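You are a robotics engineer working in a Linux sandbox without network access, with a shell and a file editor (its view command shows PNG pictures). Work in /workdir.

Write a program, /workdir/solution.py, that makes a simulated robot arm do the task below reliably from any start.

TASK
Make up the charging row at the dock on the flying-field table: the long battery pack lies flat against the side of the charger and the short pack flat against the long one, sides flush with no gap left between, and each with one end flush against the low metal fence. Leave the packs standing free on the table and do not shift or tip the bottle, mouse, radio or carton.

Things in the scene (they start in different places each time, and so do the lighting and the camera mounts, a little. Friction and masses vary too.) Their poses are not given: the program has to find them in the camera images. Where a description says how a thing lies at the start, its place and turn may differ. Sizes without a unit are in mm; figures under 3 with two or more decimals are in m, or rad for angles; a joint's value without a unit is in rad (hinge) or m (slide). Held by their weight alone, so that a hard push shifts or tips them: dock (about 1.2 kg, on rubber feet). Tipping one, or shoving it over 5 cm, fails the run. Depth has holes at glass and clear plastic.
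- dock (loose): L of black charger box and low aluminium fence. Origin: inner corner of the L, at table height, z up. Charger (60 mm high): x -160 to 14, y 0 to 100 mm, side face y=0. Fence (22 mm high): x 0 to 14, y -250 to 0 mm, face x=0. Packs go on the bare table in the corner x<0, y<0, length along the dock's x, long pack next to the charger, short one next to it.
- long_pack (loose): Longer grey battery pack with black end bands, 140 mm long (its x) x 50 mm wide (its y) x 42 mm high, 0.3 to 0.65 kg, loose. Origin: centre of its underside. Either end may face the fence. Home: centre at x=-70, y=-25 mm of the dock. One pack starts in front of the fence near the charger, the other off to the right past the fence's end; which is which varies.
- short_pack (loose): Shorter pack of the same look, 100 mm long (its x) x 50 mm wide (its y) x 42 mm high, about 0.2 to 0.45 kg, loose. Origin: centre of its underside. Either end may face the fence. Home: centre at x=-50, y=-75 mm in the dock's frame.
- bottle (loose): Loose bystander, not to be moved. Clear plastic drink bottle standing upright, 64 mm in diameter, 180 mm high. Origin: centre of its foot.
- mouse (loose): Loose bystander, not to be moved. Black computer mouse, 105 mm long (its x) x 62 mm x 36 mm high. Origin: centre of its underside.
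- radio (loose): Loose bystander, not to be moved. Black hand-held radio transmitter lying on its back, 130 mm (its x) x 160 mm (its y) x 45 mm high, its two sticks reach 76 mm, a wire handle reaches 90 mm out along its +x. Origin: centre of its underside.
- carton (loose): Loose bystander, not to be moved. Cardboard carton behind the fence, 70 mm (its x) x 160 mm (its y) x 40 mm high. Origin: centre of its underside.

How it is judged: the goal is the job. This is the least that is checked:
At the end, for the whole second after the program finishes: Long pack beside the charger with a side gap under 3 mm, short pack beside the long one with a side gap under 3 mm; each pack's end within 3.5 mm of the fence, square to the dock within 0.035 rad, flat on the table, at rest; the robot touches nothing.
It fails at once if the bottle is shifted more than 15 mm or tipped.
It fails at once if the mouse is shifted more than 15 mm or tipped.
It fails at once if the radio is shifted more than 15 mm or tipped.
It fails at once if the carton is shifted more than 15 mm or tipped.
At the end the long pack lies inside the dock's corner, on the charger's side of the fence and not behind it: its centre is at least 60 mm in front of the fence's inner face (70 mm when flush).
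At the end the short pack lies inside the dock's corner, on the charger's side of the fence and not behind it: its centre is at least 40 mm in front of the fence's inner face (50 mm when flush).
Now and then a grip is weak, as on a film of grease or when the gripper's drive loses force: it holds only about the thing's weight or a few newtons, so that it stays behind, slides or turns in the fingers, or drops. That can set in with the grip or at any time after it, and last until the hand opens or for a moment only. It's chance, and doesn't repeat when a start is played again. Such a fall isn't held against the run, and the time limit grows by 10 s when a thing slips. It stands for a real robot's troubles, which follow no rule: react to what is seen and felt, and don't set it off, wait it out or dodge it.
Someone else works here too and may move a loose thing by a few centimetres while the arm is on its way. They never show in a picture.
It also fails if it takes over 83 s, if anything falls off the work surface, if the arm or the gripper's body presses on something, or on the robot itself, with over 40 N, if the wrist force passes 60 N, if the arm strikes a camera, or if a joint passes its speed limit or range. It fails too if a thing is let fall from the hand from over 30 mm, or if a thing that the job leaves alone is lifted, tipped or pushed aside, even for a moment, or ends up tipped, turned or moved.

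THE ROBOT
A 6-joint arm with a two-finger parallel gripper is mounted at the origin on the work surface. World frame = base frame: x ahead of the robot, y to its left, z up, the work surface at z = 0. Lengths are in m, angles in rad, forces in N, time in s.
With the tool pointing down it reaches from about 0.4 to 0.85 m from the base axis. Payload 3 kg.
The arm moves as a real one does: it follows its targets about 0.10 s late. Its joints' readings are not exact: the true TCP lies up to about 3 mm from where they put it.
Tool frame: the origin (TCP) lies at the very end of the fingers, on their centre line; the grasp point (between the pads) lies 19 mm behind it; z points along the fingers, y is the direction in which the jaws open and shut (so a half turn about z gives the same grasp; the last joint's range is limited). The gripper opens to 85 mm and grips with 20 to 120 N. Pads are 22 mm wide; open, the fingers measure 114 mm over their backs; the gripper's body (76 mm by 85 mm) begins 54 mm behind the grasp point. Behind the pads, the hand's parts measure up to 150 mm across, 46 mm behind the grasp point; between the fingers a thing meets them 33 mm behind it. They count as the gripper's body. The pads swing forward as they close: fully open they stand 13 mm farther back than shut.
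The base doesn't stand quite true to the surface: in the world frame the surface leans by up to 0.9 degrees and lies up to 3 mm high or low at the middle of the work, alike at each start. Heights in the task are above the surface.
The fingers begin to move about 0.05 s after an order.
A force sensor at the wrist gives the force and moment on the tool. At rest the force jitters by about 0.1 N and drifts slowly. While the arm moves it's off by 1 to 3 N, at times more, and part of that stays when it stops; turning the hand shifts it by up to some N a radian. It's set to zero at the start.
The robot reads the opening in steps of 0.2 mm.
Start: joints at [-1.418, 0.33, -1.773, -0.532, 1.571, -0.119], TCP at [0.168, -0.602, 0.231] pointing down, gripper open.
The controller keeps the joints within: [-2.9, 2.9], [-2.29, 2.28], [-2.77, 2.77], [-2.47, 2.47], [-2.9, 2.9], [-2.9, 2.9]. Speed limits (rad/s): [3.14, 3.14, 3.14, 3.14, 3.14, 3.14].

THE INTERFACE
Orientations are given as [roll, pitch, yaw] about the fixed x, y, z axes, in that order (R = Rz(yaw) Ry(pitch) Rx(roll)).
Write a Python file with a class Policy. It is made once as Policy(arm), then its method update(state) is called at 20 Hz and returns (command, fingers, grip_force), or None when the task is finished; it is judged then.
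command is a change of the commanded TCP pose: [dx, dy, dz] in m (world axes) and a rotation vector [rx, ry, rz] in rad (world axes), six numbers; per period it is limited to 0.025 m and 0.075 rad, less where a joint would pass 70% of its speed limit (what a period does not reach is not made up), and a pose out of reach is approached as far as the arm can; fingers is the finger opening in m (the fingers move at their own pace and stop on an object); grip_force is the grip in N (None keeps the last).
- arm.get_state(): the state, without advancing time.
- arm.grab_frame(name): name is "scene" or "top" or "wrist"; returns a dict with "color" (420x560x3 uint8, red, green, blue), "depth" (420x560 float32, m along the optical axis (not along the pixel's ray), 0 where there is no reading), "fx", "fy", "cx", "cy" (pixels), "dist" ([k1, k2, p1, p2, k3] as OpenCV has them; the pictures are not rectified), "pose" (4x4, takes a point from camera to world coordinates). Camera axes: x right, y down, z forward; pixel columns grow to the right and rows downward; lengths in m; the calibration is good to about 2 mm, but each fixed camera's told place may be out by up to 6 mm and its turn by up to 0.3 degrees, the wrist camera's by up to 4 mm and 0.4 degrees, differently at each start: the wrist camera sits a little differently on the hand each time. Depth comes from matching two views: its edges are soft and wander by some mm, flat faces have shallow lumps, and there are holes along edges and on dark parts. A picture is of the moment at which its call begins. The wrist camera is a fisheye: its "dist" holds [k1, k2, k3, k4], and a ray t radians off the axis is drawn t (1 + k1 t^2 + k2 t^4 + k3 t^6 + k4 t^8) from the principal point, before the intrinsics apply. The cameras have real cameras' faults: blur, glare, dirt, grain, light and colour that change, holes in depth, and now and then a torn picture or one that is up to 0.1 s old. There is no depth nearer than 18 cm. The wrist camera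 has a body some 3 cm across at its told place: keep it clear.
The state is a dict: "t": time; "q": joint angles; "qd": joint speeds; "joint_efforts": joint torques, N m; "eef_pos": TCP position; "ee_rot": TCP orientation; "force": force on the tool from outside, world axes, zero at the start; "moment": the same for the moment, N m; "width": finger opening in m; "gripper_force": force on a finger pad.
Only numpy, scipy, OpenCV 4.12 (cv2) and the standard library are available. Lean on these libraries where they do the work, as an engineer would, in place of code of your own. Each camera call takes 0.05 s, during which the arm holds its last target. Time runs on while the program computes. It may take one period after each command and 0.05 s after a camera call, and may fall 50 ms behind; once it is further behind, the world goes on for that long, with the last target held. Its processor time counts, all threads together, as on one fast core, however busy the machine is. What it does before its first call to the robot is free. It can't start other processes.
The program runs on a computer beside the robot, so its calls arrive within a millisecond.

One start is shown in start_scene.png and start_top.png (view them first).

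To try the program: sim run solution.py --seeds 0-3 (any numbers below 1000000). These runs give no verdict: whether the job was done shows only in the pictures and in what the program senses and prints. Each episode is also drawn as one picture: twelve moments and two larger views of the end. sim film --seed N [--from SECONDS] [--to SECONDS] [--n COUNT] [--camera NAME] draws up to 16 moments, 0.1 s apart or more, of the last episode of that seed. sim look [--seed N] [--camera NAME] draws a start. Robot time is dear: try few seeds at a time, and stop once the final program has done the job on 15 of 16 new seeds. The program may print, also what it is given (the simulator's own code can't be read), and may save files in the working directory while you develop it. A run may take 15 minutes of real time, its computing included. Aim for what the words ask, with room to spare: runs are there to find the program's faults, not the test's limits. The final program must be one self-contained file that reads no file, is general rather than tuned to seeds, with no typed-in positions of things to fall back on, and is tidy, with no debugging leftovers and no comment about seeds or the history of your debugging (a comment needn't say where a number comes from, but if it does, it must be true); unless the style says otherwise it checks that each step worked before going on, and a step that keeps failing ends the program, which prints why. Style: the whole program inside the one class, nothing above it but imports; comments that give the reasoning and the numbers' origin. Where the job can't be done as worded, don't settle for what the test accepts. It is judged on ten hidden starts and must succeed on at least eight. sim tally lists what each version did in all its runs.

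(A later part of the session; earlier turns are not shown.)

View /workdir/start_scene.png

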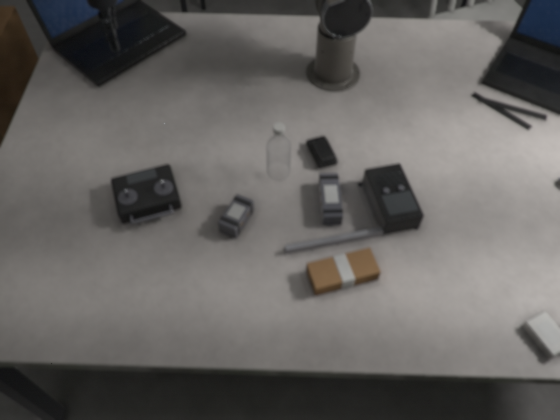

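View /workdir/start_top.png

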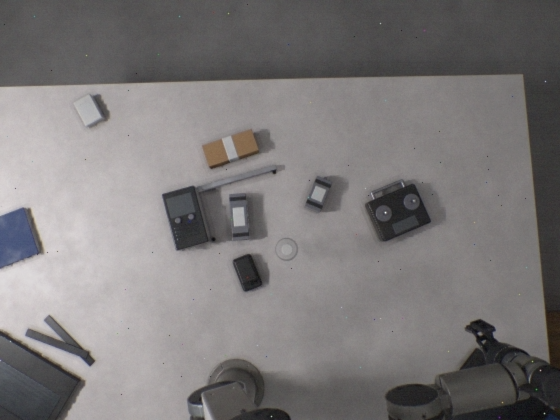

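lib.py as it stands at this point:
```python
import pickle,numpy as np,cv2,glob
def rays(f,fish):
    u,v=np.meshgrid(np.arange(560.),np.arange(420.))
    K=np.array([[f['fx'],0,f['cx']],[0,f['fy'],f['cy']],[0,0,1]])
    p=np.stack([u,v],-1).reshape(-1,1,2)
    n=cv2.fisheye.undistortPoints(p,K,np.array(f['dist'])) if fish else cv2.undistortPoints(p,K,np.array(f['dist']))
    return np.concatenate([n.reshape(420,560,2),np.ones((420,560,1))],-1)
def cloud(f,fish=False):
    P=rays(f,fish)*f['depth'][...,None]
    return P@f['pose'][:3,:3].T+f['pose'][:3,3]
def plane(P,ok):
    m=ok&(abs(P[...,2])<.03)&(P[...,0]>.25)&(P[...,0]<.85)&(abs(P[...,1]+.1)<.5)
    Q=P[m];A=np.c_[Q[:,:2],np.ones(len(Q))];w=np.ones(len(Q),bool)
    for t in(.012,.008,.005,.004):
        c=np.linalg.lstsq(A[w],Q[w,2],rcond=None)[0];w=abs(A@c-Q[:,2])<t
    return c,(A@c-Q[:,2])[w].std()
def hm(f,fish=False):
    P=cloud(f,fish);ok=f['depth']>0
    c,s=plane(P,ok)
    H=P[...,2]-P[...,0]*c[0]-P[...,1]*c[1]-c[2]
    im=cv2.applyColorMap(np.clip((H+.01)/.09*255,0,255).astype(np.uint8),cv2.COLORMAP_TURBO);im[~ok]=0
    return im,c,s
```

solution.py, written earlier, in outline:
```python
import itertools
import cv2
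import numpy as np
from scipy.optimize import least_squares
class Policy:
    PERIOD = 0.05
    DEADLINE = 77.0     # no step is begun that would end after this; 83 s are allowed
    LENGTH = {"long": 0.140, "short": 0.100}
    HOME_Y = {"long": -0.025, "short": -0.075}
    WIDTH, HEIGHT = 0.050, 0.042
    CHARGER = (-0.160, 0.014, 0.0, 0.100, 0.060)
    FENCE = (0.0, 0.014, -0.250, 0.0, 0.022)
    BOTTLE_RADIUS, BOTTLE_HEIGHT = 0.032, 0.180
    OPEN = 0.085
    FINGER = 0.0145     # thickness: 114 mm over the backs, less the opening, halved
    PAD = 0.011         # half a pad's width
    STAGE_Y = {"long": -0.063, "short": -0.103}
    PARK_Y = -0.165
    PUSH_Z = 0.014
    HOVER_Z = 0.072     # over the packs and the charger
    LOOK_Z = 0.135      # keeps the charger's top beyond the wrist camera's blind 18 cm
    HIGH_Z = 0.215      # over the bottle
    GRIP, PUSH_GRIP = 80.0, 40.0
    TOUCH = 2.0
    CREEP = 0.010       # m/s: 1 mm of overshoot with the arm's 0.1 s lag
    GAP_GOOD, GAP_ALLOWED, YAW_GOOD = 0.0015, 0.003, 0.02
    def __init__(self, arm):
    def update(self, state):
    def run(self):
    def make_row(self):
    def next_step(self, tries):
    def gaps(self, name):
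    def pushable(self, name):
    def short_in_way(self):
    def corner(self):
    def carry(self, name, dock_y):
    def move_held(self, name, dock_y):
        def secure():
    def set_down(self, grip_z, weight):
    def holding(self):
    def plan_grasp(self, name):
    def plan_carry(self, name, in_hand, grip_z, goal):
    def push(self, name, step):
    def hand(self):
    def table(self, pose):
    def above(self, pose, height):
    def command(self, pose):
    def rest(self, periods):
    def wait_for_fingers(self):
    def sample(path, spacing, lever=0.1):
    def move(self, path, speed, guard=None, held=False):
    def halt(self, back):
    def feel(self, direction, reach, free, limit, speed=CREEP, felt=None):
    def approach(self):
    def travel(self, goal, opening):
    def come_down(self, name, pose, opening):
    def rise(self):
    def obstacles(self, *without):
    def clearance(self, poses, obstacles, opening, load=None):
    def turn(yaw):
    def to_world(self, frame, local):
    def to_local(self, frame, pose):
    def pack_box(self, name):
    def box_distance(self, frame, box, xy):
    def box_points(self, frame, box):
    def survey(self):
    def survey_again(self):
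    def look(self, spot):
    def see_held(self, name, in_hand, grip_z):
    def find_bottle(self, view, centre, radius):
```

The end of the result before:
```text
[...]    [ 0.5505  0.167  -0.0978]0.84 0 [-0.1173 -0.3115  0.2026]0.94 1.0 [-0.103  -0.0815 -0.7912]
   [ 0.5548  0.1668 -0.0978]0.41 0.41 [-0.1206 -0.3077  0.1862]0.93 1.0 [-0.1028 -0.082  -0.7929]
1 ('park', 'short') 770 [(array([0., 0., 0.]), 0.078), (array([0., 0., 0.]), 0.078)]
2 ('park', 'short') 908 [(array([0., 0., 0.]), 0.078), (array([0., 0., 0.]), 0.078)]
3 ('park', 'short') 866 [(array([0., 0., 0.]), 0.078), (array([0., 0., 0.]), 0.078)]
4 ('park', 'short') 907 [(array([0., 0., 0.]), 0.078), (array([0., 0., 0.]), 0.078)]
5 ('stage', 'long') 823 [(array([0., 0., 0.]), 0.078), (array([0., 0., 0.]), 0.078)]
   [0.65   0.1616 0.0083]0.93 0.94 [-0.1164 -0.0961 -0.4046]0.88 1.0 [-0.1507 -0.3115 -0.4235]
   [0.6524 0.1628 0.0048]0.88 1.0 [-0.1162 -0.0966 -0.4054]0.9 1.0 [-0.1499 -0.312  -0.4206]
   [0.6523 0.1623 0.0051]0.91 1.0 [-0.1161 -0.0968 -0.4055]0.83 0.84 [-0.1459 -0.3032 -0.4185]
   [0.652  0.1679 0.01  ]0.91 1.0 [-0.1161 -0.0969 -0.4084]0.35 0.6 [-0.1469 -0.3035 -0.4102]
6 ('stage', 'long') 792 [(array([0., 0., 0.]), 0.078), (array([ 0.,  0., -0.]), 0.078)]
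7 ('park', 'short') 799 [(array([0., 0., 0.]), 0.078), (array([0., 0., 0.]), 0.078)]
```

```bash
cd /workdir; python3 mkdev.py; sim run dev.py --seeds 5; sim run dev.py --seeds 0
```

```text
seed 5: ran (42.54 s, 1.19 s of it while the program computed)
  peaks (forces smoothed over 0.04 s; joint_speed as a share of its limit): {'wrist_N': 8.13, 'joint_speed': 0.29}
  printed:
       look 3.8 dock 652.3 162.3 3.9 | long* -116.1 -97.0 -404.9 | short? -154.2 -311.7 -457.7 | bottle 425.0 -19.3
      3.8 s: stage long
          fit long 0.87 [-0.6 -1.8  1.7]
          fit long 0.61 [-0.1 -2.3 -3.6]
          carry lift 13 vias 0 inhand [-20.1  -2.1  -3.6] width 0.048608 cpu 0.00
          fit long 0.65 [-0.2 -0.1  3.5]
          fit long 0.63 [0.3 0.5 2.6]
          feel [1. 0. 0.] True 13.7 of 22.0 lim 2.0 0.5 0.5 0.3 0.2 0.3 0.3 0.1 0.3 0.4 0.3 0.4 3.6
          weight 2.3 gf 83
          feel [ 0.  0. -1.] True 8.9 of 14.1 lim 2.0 -0.1 -0.9 -0.4 -0.6 -0.7 -0.8 -0.9 -0.4 -0.5 -0.5 -0.7 2.2
       look 12.4 dock 652.6 162.1 5.0 | long* -69.9 -61.3 -0.1 | short* -146.2 -303.2 -419.0 | bottle 425.0 -19.3
     12.4 s: side push long
          fit long 0.8 [-0.4 -0.9  0.2]
          feel [-0.  1.  0.] False 33.0 of 36.3 lim 9.0 0.1 -0.2 1.2 0.4 0.4 0.6 0.7 1.0 0.7 1.0 0.8 1.0
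          feel [-0.  1.  0.] True 16.6 of 17.0 lim 3.5 1.0 1.1 0.9 1.0 1.0 0.7 0.6 0.7 0.8 0.8 3.1 5.0
       look 18.8 dock 652.6 163.3 5.1 | long* -71.4 -23.9 2.7 | short? -146.3 -304.4 -419.1 | bottle 424.9 -19.5
     18.8 s: find short
       look 20.4 dock 650.2 160.6 7.2 | long* -71.3 -29.4 -7.6 | short* -150.7 -311.3 -421.2 | bottle 425.0 -19.2
     20.4 s: find long
       look 22.2 dock 653.3 163.0 4.3 | long* -71.1 -23.5 5.0 | short* -145.8 -303.4 -421.8 | bottle 425.8 -19.7
     22.2 s: find short
       look 23.9 dock 650.3 161.8 4.5 | long* -71.5 -30.7 2.2 | short* -150.2 -313.0 -420.4 | bottle 425.0 -19.4
     23.9 s: find long
       look 25.7 dock 653.1 163.1 5.6 | long* -71.1 -23.4 6.0 | short? -153.3 -314.1 -421.5 | bottle 425.7 -19.6
     25.7 s: find short
       look 27.5 dock 653.1 163.1 5.6 | long* -74.5 -32.1 -0.8 | short* -153.4 -314.0 -422.9 | bottle 425.0 -19.5
     27.5 s: find long
       look 29.3 dock 653.3 163.1 5.6 | long* -71.2 -23.5 8.4 | short* -146.1 -303.4 -418.3 | bottle 425.9 -19.8
     29.3 s: find short
       look 31.1 dock 650.2 161.5 5.2 | long* -71.4 -30.4 -1.4 | short* -150.2 -312.6 -420.6 | bottle 425.0 -19.2
     31.1 s: find long
       look 32.9 dock 653.4 163.2 4.6 | long* -71.4 -23.6 7.3 | short* -145.9 -303.6 -419.1 | bottle 426.1 -20.0
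     32.9 s: end push long
          fit long 0.85 [-0.5  0.6 -4.6]
          feel [1. 0. 0.] True 10.2 of 18.5 lim 3.5 0.3 0.1 -0.1 0.1 0.4 0.2 0.2 0.2 1.5 1.0 1.2 5.2
       look 37.8 dock 653.5 163.3 4.5 | long* -70.0 -23.8 10.0 | short? -146.0 -303.7 -418.9 | bottle 424.8 -19.3
     37.8 s: find short
       look 39.5 dock 650.9 161.5 4.6 | long* -70.3 -30.3 -2.3 | short* -150.7 -312.6 -420.1 | bottle 425.1 -19.3
     39.5 s: find long
       look 41.2 dock 653.7 163.1 6.1 | long* -69.9 -23.3 1.2 | short* -146.7 -303.3 -417.9 | bottle 425.9 -20.1
    stopped at 41.2 s: the step 'find' keeps failing for the short pack
    log 0
seed 5 drawn, picture: /workdir/pics/film_11_5.png
1 run
seed 0: ran (51.74 s, 0.89 s of it while the program computed)
  peaks (forces smoothed over 0.04 s; joint_speed as a share of its limit): {'wrist_N': 15.58, 'joint_speed': 0.44}
  printed:
       look 3.8 dock 549.7 167.6 -97.3 | long* -118.7 -316.8 211.0 | short* -103.2 -81.3 -792.9 | bottle 293.2 6.5
      3.8 s: park short
          fit short 1.0 [-1.7  1.2 -0.2]
          fit short 1.0 [-0.8 -2.7  4.2]
          carry lift 14 vias 0 inhand [-1.  -2.6  4.2] width 0.048608 cpu 0.00
          fit short 1.0 [-0.1 -0.   6.1]
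          fit short 1.0 [ 0.5 -0.   4.9]
          feel [ 1.  -0.1  0. ] True 13.1 of 22.0 lim 2.0 0.1 0.2 0.3 0.3 0.2 0.3 0.5 0.5 0.4 0.3 0.1 2.7
          weight 8.5 gf 83
          feel [ 0.  0. -1.] True 7.3 of 14.1 lim 5.9 0.0 0.3 -0.6 -0.0 0.2 -0.1 0.0 -0.1 0.2 -0.4 -0.3 16.0
       look 13.1 dock 550.2 168.0 -95.0 | long? -119.8 -317.0 208.7 | short* -49.9 -163.1 1.9 | bottle 292.9 7.0
     13.1 s: find long
       look 14.7 dock 548.1 167.2 -99.9 | long* -118.8 -317.1 213.9 | short* -49.7 -162.9 7.4 | bottle 292.7 6.0
     14.7 s: stage long
          fit long 1.0 [-0.2 -1.  -2.9]
          fit long 0.78 [ 0.  -2.1  2.2]
          carry lift 55 vias 0 inhand [ 0.6 -2.4  2.2] width 0.048608 cpu 0.10
          fit long 0.78 [-0.1 -0.1  0.8]
          fit long 0.81 [ 0.   0.4 -0.7]
          feel [ 1.  -0.1  0. ] True 14.7 of 22.0 lim 2.0 0.4 0.5 0.2 0.2 0.3 0.3 0.5 0.5 0.4 0.6 0.3 4.7
          weight -0.1 gf 83
          feel [ 0.  0. -1.] True 11.9 of 14.1 lim 2.0 -0.8 -0.4 -0.8 -0.5 -0.3 -0.5 -0.6 -0.6 -0.5 -0.7 -0.7 15.3
       look 25.3 dock 550.0 167.9 -95.9 | long* -70.9 -61.7 -5.0 | short* -49.9 -163.1 1.1 | bottle 292.9 7.4
     25.3 s: side push long
          fit long 0.93 [-0.  -1.4 -1.1]
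          feel [0.1 1.  0. ] False 33.6 of 36.8 lim 9.0 3.7 0.6 2.3 1.7 1.4 1.6 1.1 1.6 1.6 1.5 1.3 1.5
          feel [0.1 1.  0. ] True 15.3 of 17.0 lim 4.0 1.1 1.3 1.3 1.4 1.4 1.1 1.2 1.2 1.0 0.7 0.9 5.1
       look 31.5 dock 550.5 168.4 -95.3 | long* -73.0 -24.0 3.6 | short* -50.2 -163.8 -2.1 | bottle 293.8 5.9
     31.5 s: end push long
          fit long 1.0 [0.7 0.4 1.8]
          feel [ 1.  -0.1  0. ] True 18.3 of 20.1 lim 4.0 0.1 -0.3 -0.2 0.0 0.1 1.2 1.2 1.3 1.0 1.1 1.4 6.7
       look 37.2 dock 551.2 168.2 -95.1 | long* -70.2 -23.9 4.2 | short* -50.5 -163.5 4.7 | bottle 292.6 6.4
     37.2 s: side push short
          fit short 1.0 [-2.8 -1.7 -4.1]
          feel [0.1 1.  0. ] False 85.0 of 88.5 lim 9.0 1.2 1.0 1.2 0.8 0.4 0.9 0.9 0.7 0.9 0.8 0.8 1.2
          feel [0.1 1.  0. ] True 15.2 of 17.0 lim 3.3 1.0 1.1 1.1 0.9 0.9 0.7 0.7 0.6 0.7 0.7 0.6 7.2
       look 45.0 dock 550.9 169.1 -94.8 | long* -70.4 -23.8 1.4 | short* -51.7 -73.7 1.4 | bottle 293.0 6.2
     45.0 s: end push short
          fit short 1.0 [ 0.4 -0.8  2.9]
          feel [ 1.  -0.1  0. ] True 15.4 of 18.7 lim 3.3 -0.2 -0.3 -0.3 -0.1 -0.2 -0.0 -0.1 -0.1 0.6 0.6 0.7 3.9
       look 50.4 dock 551.6 168.7 -93.6 | long* -70.5 -23.8 5.9 | short* -50.2 -73.5 2.8 | bottle 293.2 6.7
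    long pack: side gap -0.8 mm, end gap 0.7 mm, 0.006 rad
    short pack: side gap -0.0 mm, end gap 0.3 mm, 0.003 rad
    row made at 50.4 s
    log 1
seed 0 drawn, picture: /workdir/pics/film_12_0.png
1 run
```

View /workdir/pics/film_12_0.png

```bash
cd /workdir; cat > tr.py <<'E'
import pickle,sys,numpy as np
log,v=pickle.load(open('logs/%03d.pkl'%int(sys.argv[1]),'rb'))
for s,t,o in log:
    if float(sys.argv[2])<=s['t']<=float(sys.argv[3]): print('%.2f'%s['t'],(s['eef_pos']*1e3).round(1),((t[:3]-s['eef_pos'])*1e3).round(1),s['force'].round(1),s['moment'].round(2),round(s['width']*1e3,1),round(s['gripper_force']))
E
python3 tr.py 1 15.6 18.6; echo;python3 tr.py 1 22.8 24.4;echo; python3 tr.py 1 29.2 30.2
cat > t3.py <<'E'
from lib import *
from solution import Policy
log,vs=pickle.load(open('logs/000.pkl','rb'));p=Policy(None)
ims=[]
for t,v in vs:
  if abs(t-20.2)<.4 or abs(t-22)<.4:
    v.update(camera='wrist',lens=cv2.fisheye);p.add_heights(v,v['pose'][:2,3],.25);print(t,v['plane'])
    im=cv2.applyColorMap(np.clip((np.nan_to_num(v['height'])+.01)/.02*255,0,255).astype(np.uint8),cv2.COLORMAP_TURBO)
    ims.append(np.hstack([im,cv2.cvtColor(v['grey'],cv2.COLOR_GRAY2BGR)]))
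cv2.imwrite('pics/a.png',np.vstack(ims))
E
python3 t3.py
```

View /workdir/pics/a.png

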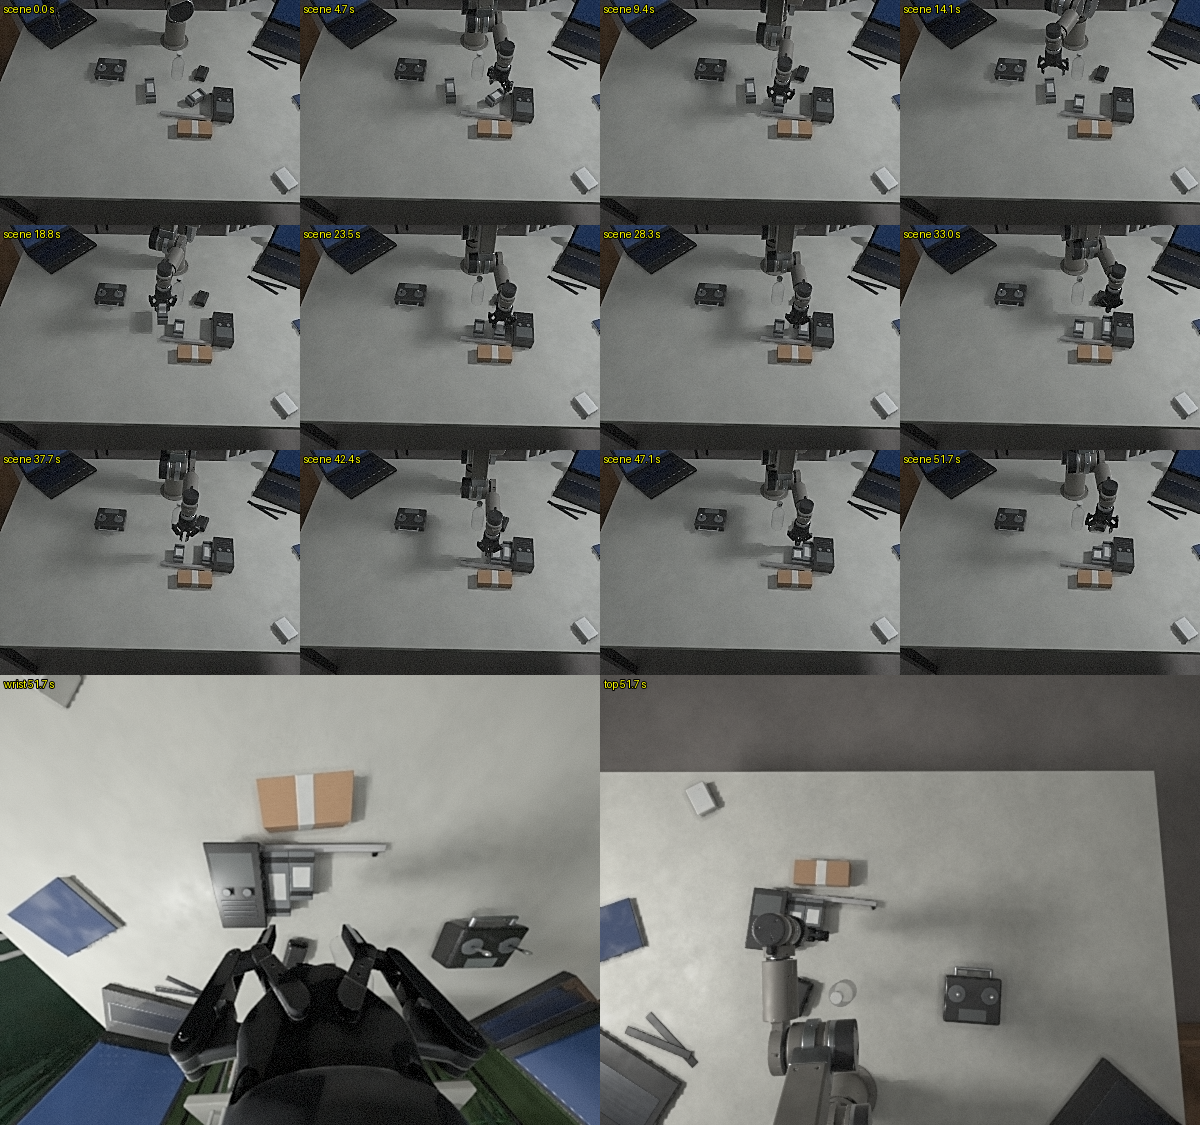

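```text
15.63 [ 399.4 -137.3   72.8] [-1.1  0.8 -9.7] [-1.  -0.8  0.6] [-0.02  0.05  0.  ] 78.0 0
15.68 [ 399.4 -137.3   68.4] [ -1.1   0.8 -10.8] [-0.8 -0.7  0.1] [-0.01  0.07  0.02] 78.0 0
15.73 [ 399.4 -137.3   63.2] [-1.1  0.8 -9.9] [-0.6 -0.6  0.1] [-0.02  0.04  0.02] 78.0 0
15.78 [ 399.3 -137.2   58.3] [-1.1  0.7 -7.8] [-1.2 -0.3 -0.6] [-0.01  0.07  0.02] 78.0 0
15.83 [ 399.2 -137.2   54.3] [-0.9  0.7 -5.2] [-1.5 -0.5 -0.5] [-0.02  0.07  0.01] 78.0 0
15.88 [ 399.1 -137.1   51.7] [-0.9  0.6 -4.5] [-1.3 -0.5 -0.2] [-0.02  0.07  0.01] 78.0 0
15.93 [ 399.  -137.1   49.5] [-0.7  0.5 -4.4] [-1.4 -0.3 -0.2] [0.   0.07 0.02] 78.0 0
15.98 [ 398.9 -137.    47.5] [-0.7  0.5 -4.4] [-1.4 -0.4  0. ] [-0.01  0.05  0.02] 78.0 0
16.03 [ 398.9 -137.    45.5] [-0.6  0.5 -4.4] [-1.2 -0.7  0.2] [-0.01  0.05  0.03] 78.0 0
16.08 [ 398.8 -137.    43.5] [-0.5  0.4 -4.3] [-1.1 -0.8 -0. ] [-0.01  0.05  0.03] 78.0 0
16.13 [ 398.7 -136.9   41.4] [-0.4  0.4 -4.3] [-1.5 -0.6 -0.1] [-0.02  0.06  0.02] 78.0 0
16.18 [ 398.5 -136.8   39.3] [-0.3  0.3 -4.2] [-1.5 -0.9  0.1] [-0.02  0.05  0.02] 78.0 0
16.23 [ 398.4 -136.7   37.2] [-0.1  0.2 -4.1] [-1.5 -0.7 -0. ] [-0.01  0.05  0.02] 78.0 0
16.28 [ 398.1 -136.6   35.1] [ 0.1  0.1 -3.2] [-1.6 -0.8 -0.2] [-0.02  0.06  0.01] 78.0 0
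16.33 [ 397.9 -136.5   33.3] [ 0.3 -0.  -3.7] [-1.6 -0.8  0.4] [-0.01  0.06  0.02] 78.0 0
16.38 [ 397.7 -136.3   31.4] [ 0.6 -0.2 -5.2] [-2.  -1.   0.5] [-0.02  0.05  0.01] 78.0 0
16.43 [ 397.3 -136.1   28.6] [ 0.9 -0.4 -5.9] [-1.9 -1.4  0.3] [-0.03  0.06  0.02] 78.0 0
16.48 [ 396.8 -135.8   25.2] [ 1.5 -0.7 -4.9] [-1.1 -0.6 -0.5] [-0.01  0.03  0.02] 78.0 0
16.53 [ 396.2 -135.5   22.1] [ 2. -1. -3.] [-1.7 -0.4 -0.2] [-0.03  0.06  0.01] 78.0 0
16.58 [ 395.7 -135.3   19.9] [ 2.5 -1.3 -0.7] [-1.7 -0.6 -0.7] [-0.03  0.05  0.02] 78.0 0
16.63 [ 395.5 -135.1   18.8] [ 2.8 -1.4  0.4] [-1.6 -0.5 -0.4] [-0.01  0.06  0.03] 72.3 0
16.68 [ 395.8 -135.3   18.6] [ 2.4 -1.2  0.5] [-1.9 -0.4 -0.2] [-0.01  0.06  0.03] 65.3 0
16.73 [ 396.5 -135.7   18.8] [ 1.8 -0.9  0.3] [-1.5 -0.3  0.1] [-0.01  0.04  0.01] 58.0 0
16.78 [ 397. -136.   19.] [ 1.3 -0.6  0.1] [-1.6 -0.6 -0.1] [-0.02  0.04  0.01] 50.6 0
16.83 [ 397.6 -136.2   19.5] [ 0.6 -0.3 -0.4] [-1.3 -0.8 -1. ] [-0.01  0.11  0.01] 48.6 83
16.88 [ 397.6 -136.3   19.5] [ 0.6 -0.3 -0.4] [-1.9 -0.7 -1. ] [0.06 0.21 0.01] 48.6 83
17.16 [ 398.5 -136.7   19.9] [-0.2  0.2 -0.7] [-1.6 -0.5 -4.9] [-0.01  0.08  0.01] 48.6 83
17.21 [ 398.5 -136.7   19.9] [-0.3  0.2 -0.8] [-1.5 -0.6 -5.1] [-0.02  0.07  0.01] 48.6 83
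17.26 [ 398.6 -136.8   19.9] [-0.3  0.2 -0.8] [-1.6 -0.6 -5. ] [-0.01  0.06  0.01] 48.6 83
17.31 [ 398.6 -136.8   19.9] [-0.3  0.3  0.6] [-1.6 -0.6 -5.1] [-0.    0.07  0.01] 48.6 83
17.36 [ 398.6 -136.8   19.9] [-0.3  0.2  3.4] [-1.  -1.  -5.6] [-0.06 -0.03  0.02] 48.6 83
17.41 [ 398.2 -136.6   20.5] [0.1 0.1 6.9] [-1.7 -0.6 -7. ] [0.01 0.11 0.02] 48.6 83
17.46 [ 398.5 -136.7   23.3] [-0.2  0.2  9.7] [-2.1 -0.8 -7. ] [-0.02  0.13  0.02] 48.6 83
17.51 [ 399.3 -137.2   28. ] [-1.   0.6 10.5] [-1.5 -0.9 -6.5] [-0.06  0.07  0.01] 48.6 83
17.56 [ 400.  -137.6   33.5] [-1.7  1.  10.6] [-1.9 -0.2 -6.5] [-0.04  0.06  0.01] 48.6 83
17.61 [ 400.6 -137.9   39.3] [-2.3  1.3 10.3] [-1.4 -0.1 -5.6] [-0.03  0.06  0.02] 48.6 83
17.66 [ 400.9 -138.1   45. ] [-2.6  1.5 10.1] [-1.9 -0.2 -5.1] [-0.05  0.07  0.  ] 48.6 83
17.71 [ 401.  -138.1   50.6] [-2.7  1.6 10. ] [-2.2 -0.6 -5.1] [-0.02  0.06  0.01] 48.6 83
17.76 [ 400.7 -138.    56.1] [-2.5  1.4 10.1] [-1.9 -0.7 -5.4] [-0.02  0.06  0.02] 48.6 83
17.81 [ 400.3 -137.7   61.4] [-2.   1.2  9. ] [-1.4 -0.9 -4.6] [-0.02  0.06  0.02] 48.6 83
17.86 [ 399.7 -137.4   66.1] [-1.4  0.9  7.1] [-1.3 -0.2 -4.8] [-0.01  0.07 -0.  ] 48.6 83
17.91 [ 399.1 -137.1   69.6] [-0.9  0.5  4.9] [-1.4 -0.3 -4.6] [-0.03  0.07  0.  ] 48.6 83
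17.96 [ 398.7 -136.9   72. ] [-0.4  0.3  2.6] [-1.7 -0.3 -3.9] [-0.01  0.07  0.01] 48.6 83
18.01 [ 398.5 -136.7   73.2] [-0.3  0.2  1.4] [-1.6 -0.6 -4.7] [-0.01  0.08  0.01] 48.6 83
18.06 [ 398.5 -136.7   73.8] [-0.2  0.2  0.7] [-1.3 -0.7 -4.9] [-0.03  0.06 -0.  ] 48.6 83
18.11 [ 398.5 -136.8   74.1] [-0.2  0.2  0.4] [-1.3 -0.6 -4.9] [-0.01  0.07  0.01] 48.6 83
18.31 [ 398.7 -136.9   74.9] [-0.   1.9 -0.3] [-1.4 -0.9 -5. ] [-0.04  0.07  0.01] 48.6 83
18.36 [ 398.7 -136.9   75. ] [ 0.7  5.2 -0.5] [-1.4 -0.9 -4.9] [-0.04  0.08  0.01] 48.6 83
18.41 [ 399.  -136.4   75.2] [ 1.6  9.5 -0.6] [-2.1 -2.2 -5. ] [-0.17  0.13  0.02] 48.6 83
18.46 [ 400.1 -133.5   75.5] [ 2.1 13.1 -0.8] [-2.  -2.4 -4.9] [-0.19  0.1  -0.  ] 48.6 83
18.51 [ 401.8 -128.6   75.7] [ 2.4 16.3 -1. ] [-2.1 -1.8 -5.2] [-0.15  0.11  0.01] 48.6 83
18.56 [ 403.9 -122.1   75.9] [ 2.6 19.5 -1.2] [-2.8 -1.9 -4.1] [-0.14  0.1   0.01] 48.6 83

22.81 [474.2 113.5  25.9] [-0.3  0.3 -1.6] [-1.4 -0.2 -5.2] [0.01 0.05 0.01] 48.6 83
22.86 [474.2 113.4  25.2] [-0.3  0.3 -1.6] [-1.1 -0.  -5.2] [-0.    0.07  0.02] 48.6 83
22.91 [474.2 113.5  24.5] [-0.3  0.3 -1.7] [-1.5 -0.1 -4.8] [-0.    0.08  0.01] 48.6 83
22.96 [474.2 113.5  23.8] [-0.2  0.2 -1.7] [-1.7 -0.2 -5.2] [-0.    0.07  0.  ] 48.6 83
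23.01 [474.2 113.4  23. ] [-0.2  0.3 -1.7] [-1.7 -0.3 -4.8] [0.01 0.07 0.01] 48.6 83
23.06 [474.1 113.4  22.3] [-0.1  0.3 -1.7] [-1.7 -0.8 -4.7] [-0.    0.08  0.  ] 48.6 83
23.11 [474.  113.4  21.5] [-0.   0.3 -1.7] [-1.5 -0.6 -4.9] [-0.01  0.07  0.02] 48.6 83
23.16 [473.9 113.4  20.8] [ 0.1  0.3 -1.6] [-1.6 -0.4 -5. ] [-0.01  0.08  0.01] 48.6 83
23.21 [473.8 113.4  20. ] [ 0.2  0.3 -1.6] [-1.6 -0.2 -5. ] [0.   0.09 0.01] 48.6 83
23.26 [473.6 113.4  19.2] [ 0.3  0.3 -1.6] [-1.7 -0.4 -4.9] [-0.01  0.07  0.01] 48.6 83
23.31 [473.5 113.4  18.4] [ 0.5  0.3 -1.5] [-1.6 -0.2 -5.1] [-0.    0.08  0.01] 48.6 83
23.36 [473.4 113.4  17.6] [ 0.6  0.3 -1.4] [-1.4 -0.3 -5. ] [-0.    0.09  0.  ] 48.6 83
23.41 [473.5 113.4  17.1] [ 0.5  0.3 -1.7] [-4.6 -1.1 10.9] [0.2  0.9  0.05] 48.6 85
23.46 [473.9 113.5  17.1] [0.1 0.3 0. ] [-5.5 -0.4 15.5] [0.42 1.17 0.07] 48.6 86
23.51 [473.9 113.5  17.1] [0.  0.3 0. ] [-4.8  0.  10.5] [0.39 1.06 0.06] 48.6 85
23.56 [473.8 113.4  17. ] [0.1 0.3 0.1] [-2.  -0.4 -0.9] [-0.01  0.12 -0.  ] 54.5 0
23.61 [473.9 113.4  17.1] [0.  0.3 0. ] [-1.  -0.5  0.3] [-0.01  0.04  0.01] 59.6 0
23.66 [473.9 113.4  17.1] [0.  0.3 0. ] [-1.5 -0.5 -0.1] [-0.01  0.05  0.02] 60.0 0
23.71 [473.9 113.4  17. ] [0.1 0.3 1.5] [-1.4 -0.6 -0. ] [-0.01  0.04  0.01] 60.0 0
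23.76 [473.5 113.4  16.8] [0.5 0.3 4.6] [-1.1 -0.2 -0.6] [0.   0.02 0.  ] 60.0 0
23.81 [473.3 113.4  18.3] [0.6 0.3 7.6] [-1.1 -0.3 -1.1] [-0.01  0.06  0.01] 60.0 0
23.86 [473.9 113.4  21.8] [0.1 0.3 9.9] [-1.2 -0.2 -0.9] [-0.01  0.07  0.  ] 60.0 0
23.91 [474.7 113.5  27. ] [-0.7  0.2 12. ] [-1.2 -0.6 -0.9] [-0.    0.07  0.02] 60.0 0
23.96 [475.5 113.6  33.6] [-1.6  0.2 14.1] [-0.5 -0.5 -1. ] [-0.01  0.05  0.  ] 60.0 0
24.01 [476.1 113.6  41.4] [-2.1  0.1 15. ] [-1.5 -0.2 -0.4] [-0.02  0.03  0.01] 60.0 0
24.06 [476.3 113.6  49.9] [-2.4  0.1 13.8] [-1.6 -0.1 -0.7] [-0.02  0.05  0.01] 60.0 0
24.11 [476.1 113.6  57.8] [-2.2  0.1 11.7] [-1.   0.4  0.6] [-0.01  0.05  0.01] 60.0 0
24.16 [475.6 113.6  64.6] [-1.7  0.1  9.3] [-1.4 -0.2  1.1] [-0.    0.04  0.  ] 60.0 0
24.21 [475.  113.5  69.8] [-1.1  0.2  7. ] [-1.3 -0.4  0.8] [-0.01  0.05  0.01] 60.0 0
24.26 [474.4 113.5  73.6] [-0.4  0.2  4.7] [-0.7 -0.4  0.6] [-0.01  0.05  0.01] 60.0 0
24.31 [473.9 113.4  76.1] [-0.9 -0.2  4. ] [-1.3 -0.8 -0. ] [-0.02  0.05 -0.01] 60.0 0
24.36 [473.7 113.4  78.4] [-2.6 -1.1  5.3] [-1.7 -0.5 -0.5] [-0.02  0.05  0.01] 65.9 0

29.23 [473.3 108.9  16.8] [-0.   1.1 -0.5] [-1.5 -1.8 -0.8] [-0.2   0.08  0.01] -0.0 1
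29.28 [473.3 109.4  16.8] [-0.   1.1 -0.5] [-1.6 -1.7 -0.9] [-0.2   0.08  0.  ] -0.0 0
29.33 [473.4 109.9  16.8] [-0.   1.1 -0.5] [-1.4 -1.5 -0.6] [-0.2   0.07  0.02] -0.0 0
29.38 [473.4 110.4  16.8] [ 0.   1.1 -0.5] [-1.5 -1.6 -0.9] [-0.19  0.07  0.01] -0.0 0
29.43 [473.5 110.9  16.8] [-0.   1.1 -0.5] [-1.5 -1.6 -0.7] [-0.19  0.08  0.01] -0.0 0
29.48 [473.5 111.4  16.8] [-0.   1.1 -0.5] [-1.3 -1.4 -1. ] [-0.19  0.07  0.01] -0.0 0
29.53 [473.6 111.9  16.8] [-0.   1.1 -0.5] [-1.7 -1.1 -1.3] [-0.19  0.08 -0.  ] -0.0 0
29.58 [473.6 112.4  16.8] [-0.   1.1 -0.5] [-1.8 -1.2 -1. ] [-0.17  0.07  0.01] -0.0 0
29.63 [473.7 112.8  16.8] [-0.   1.2 -0.5] [-1.8 -5.5 -1.6] [-0.9   0.1   0.01] -0.0 3
29.68 [473.7 113.1  16.8] [-0.2 -0.3 -0.5] [-2.1 -5.3 -0.7] [-0.89  0.18  0.02] -0.0 3
29.73 [473.7 113.1  16.8] [-0.3 -1.1 -0.5] [-2.  -5.  -0.4] [-0.81  0.15  0.01] -0.0 2
29.78 [473.7 113.1  16.8] [-0.4 -2.8 -0.5] [-2.1 -5.  -0.5] [-0.8   0.16  0.  ] -0.0 2
29.83 [473.7 113.1  16.8] [-0.6 -4.5 -0.5] [-2.1 -5.  -0.6] [-0.81  0.17  0.02] -0.0 2
29.88 [473.8 112.8  16.8] [-0.8 -4.9 -0.5] [-1.1 -0.1 -0.1] [0.01 0.05 0.  ] -0.0 0
29.93 [474.1 111.8  16.8] [-1.  -4.   1.1] [-1.4 -0.3 -0.2] [-0.01  0.06  0.01] 0.0 0
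29.98 [474.2 111.   16.8] [-1.2 -3.2  4.3] [-1.1 -0.1 -0.9] [-0.    0.06  0.01] 0.0 0
30.03 [474.5 110.4  18.5] [-1.5 -2.6  7.5] [-1.1 -0.8 -0.6] [-0.02  0.02  0.02] 0.0 0
30.08 [474.  109.8  21.6] [-0.9 -2.  10.9] [-1.3 -0.7 -0.9] [-0.03  0.06  0.01] 0.0 0
30.13 [473.8 109.5  26.6] [-0.8 -1.7 14. ] [-1.9 -0.3 -0.3] [0.   0.03 0.  ] 0.0 0
30.18 [473.9 109.4  33.4] [-0.9 -1.6 16.9] [-1.3 -0.9 -0.1] [-0.01  0.07  0.02] 0.0 0
20.0583 [-0.00296694 -0.00066532  0.00372508]
21.8417 [-7.70265696e-03  7.17302755e-05  4.08360397e-03]
```

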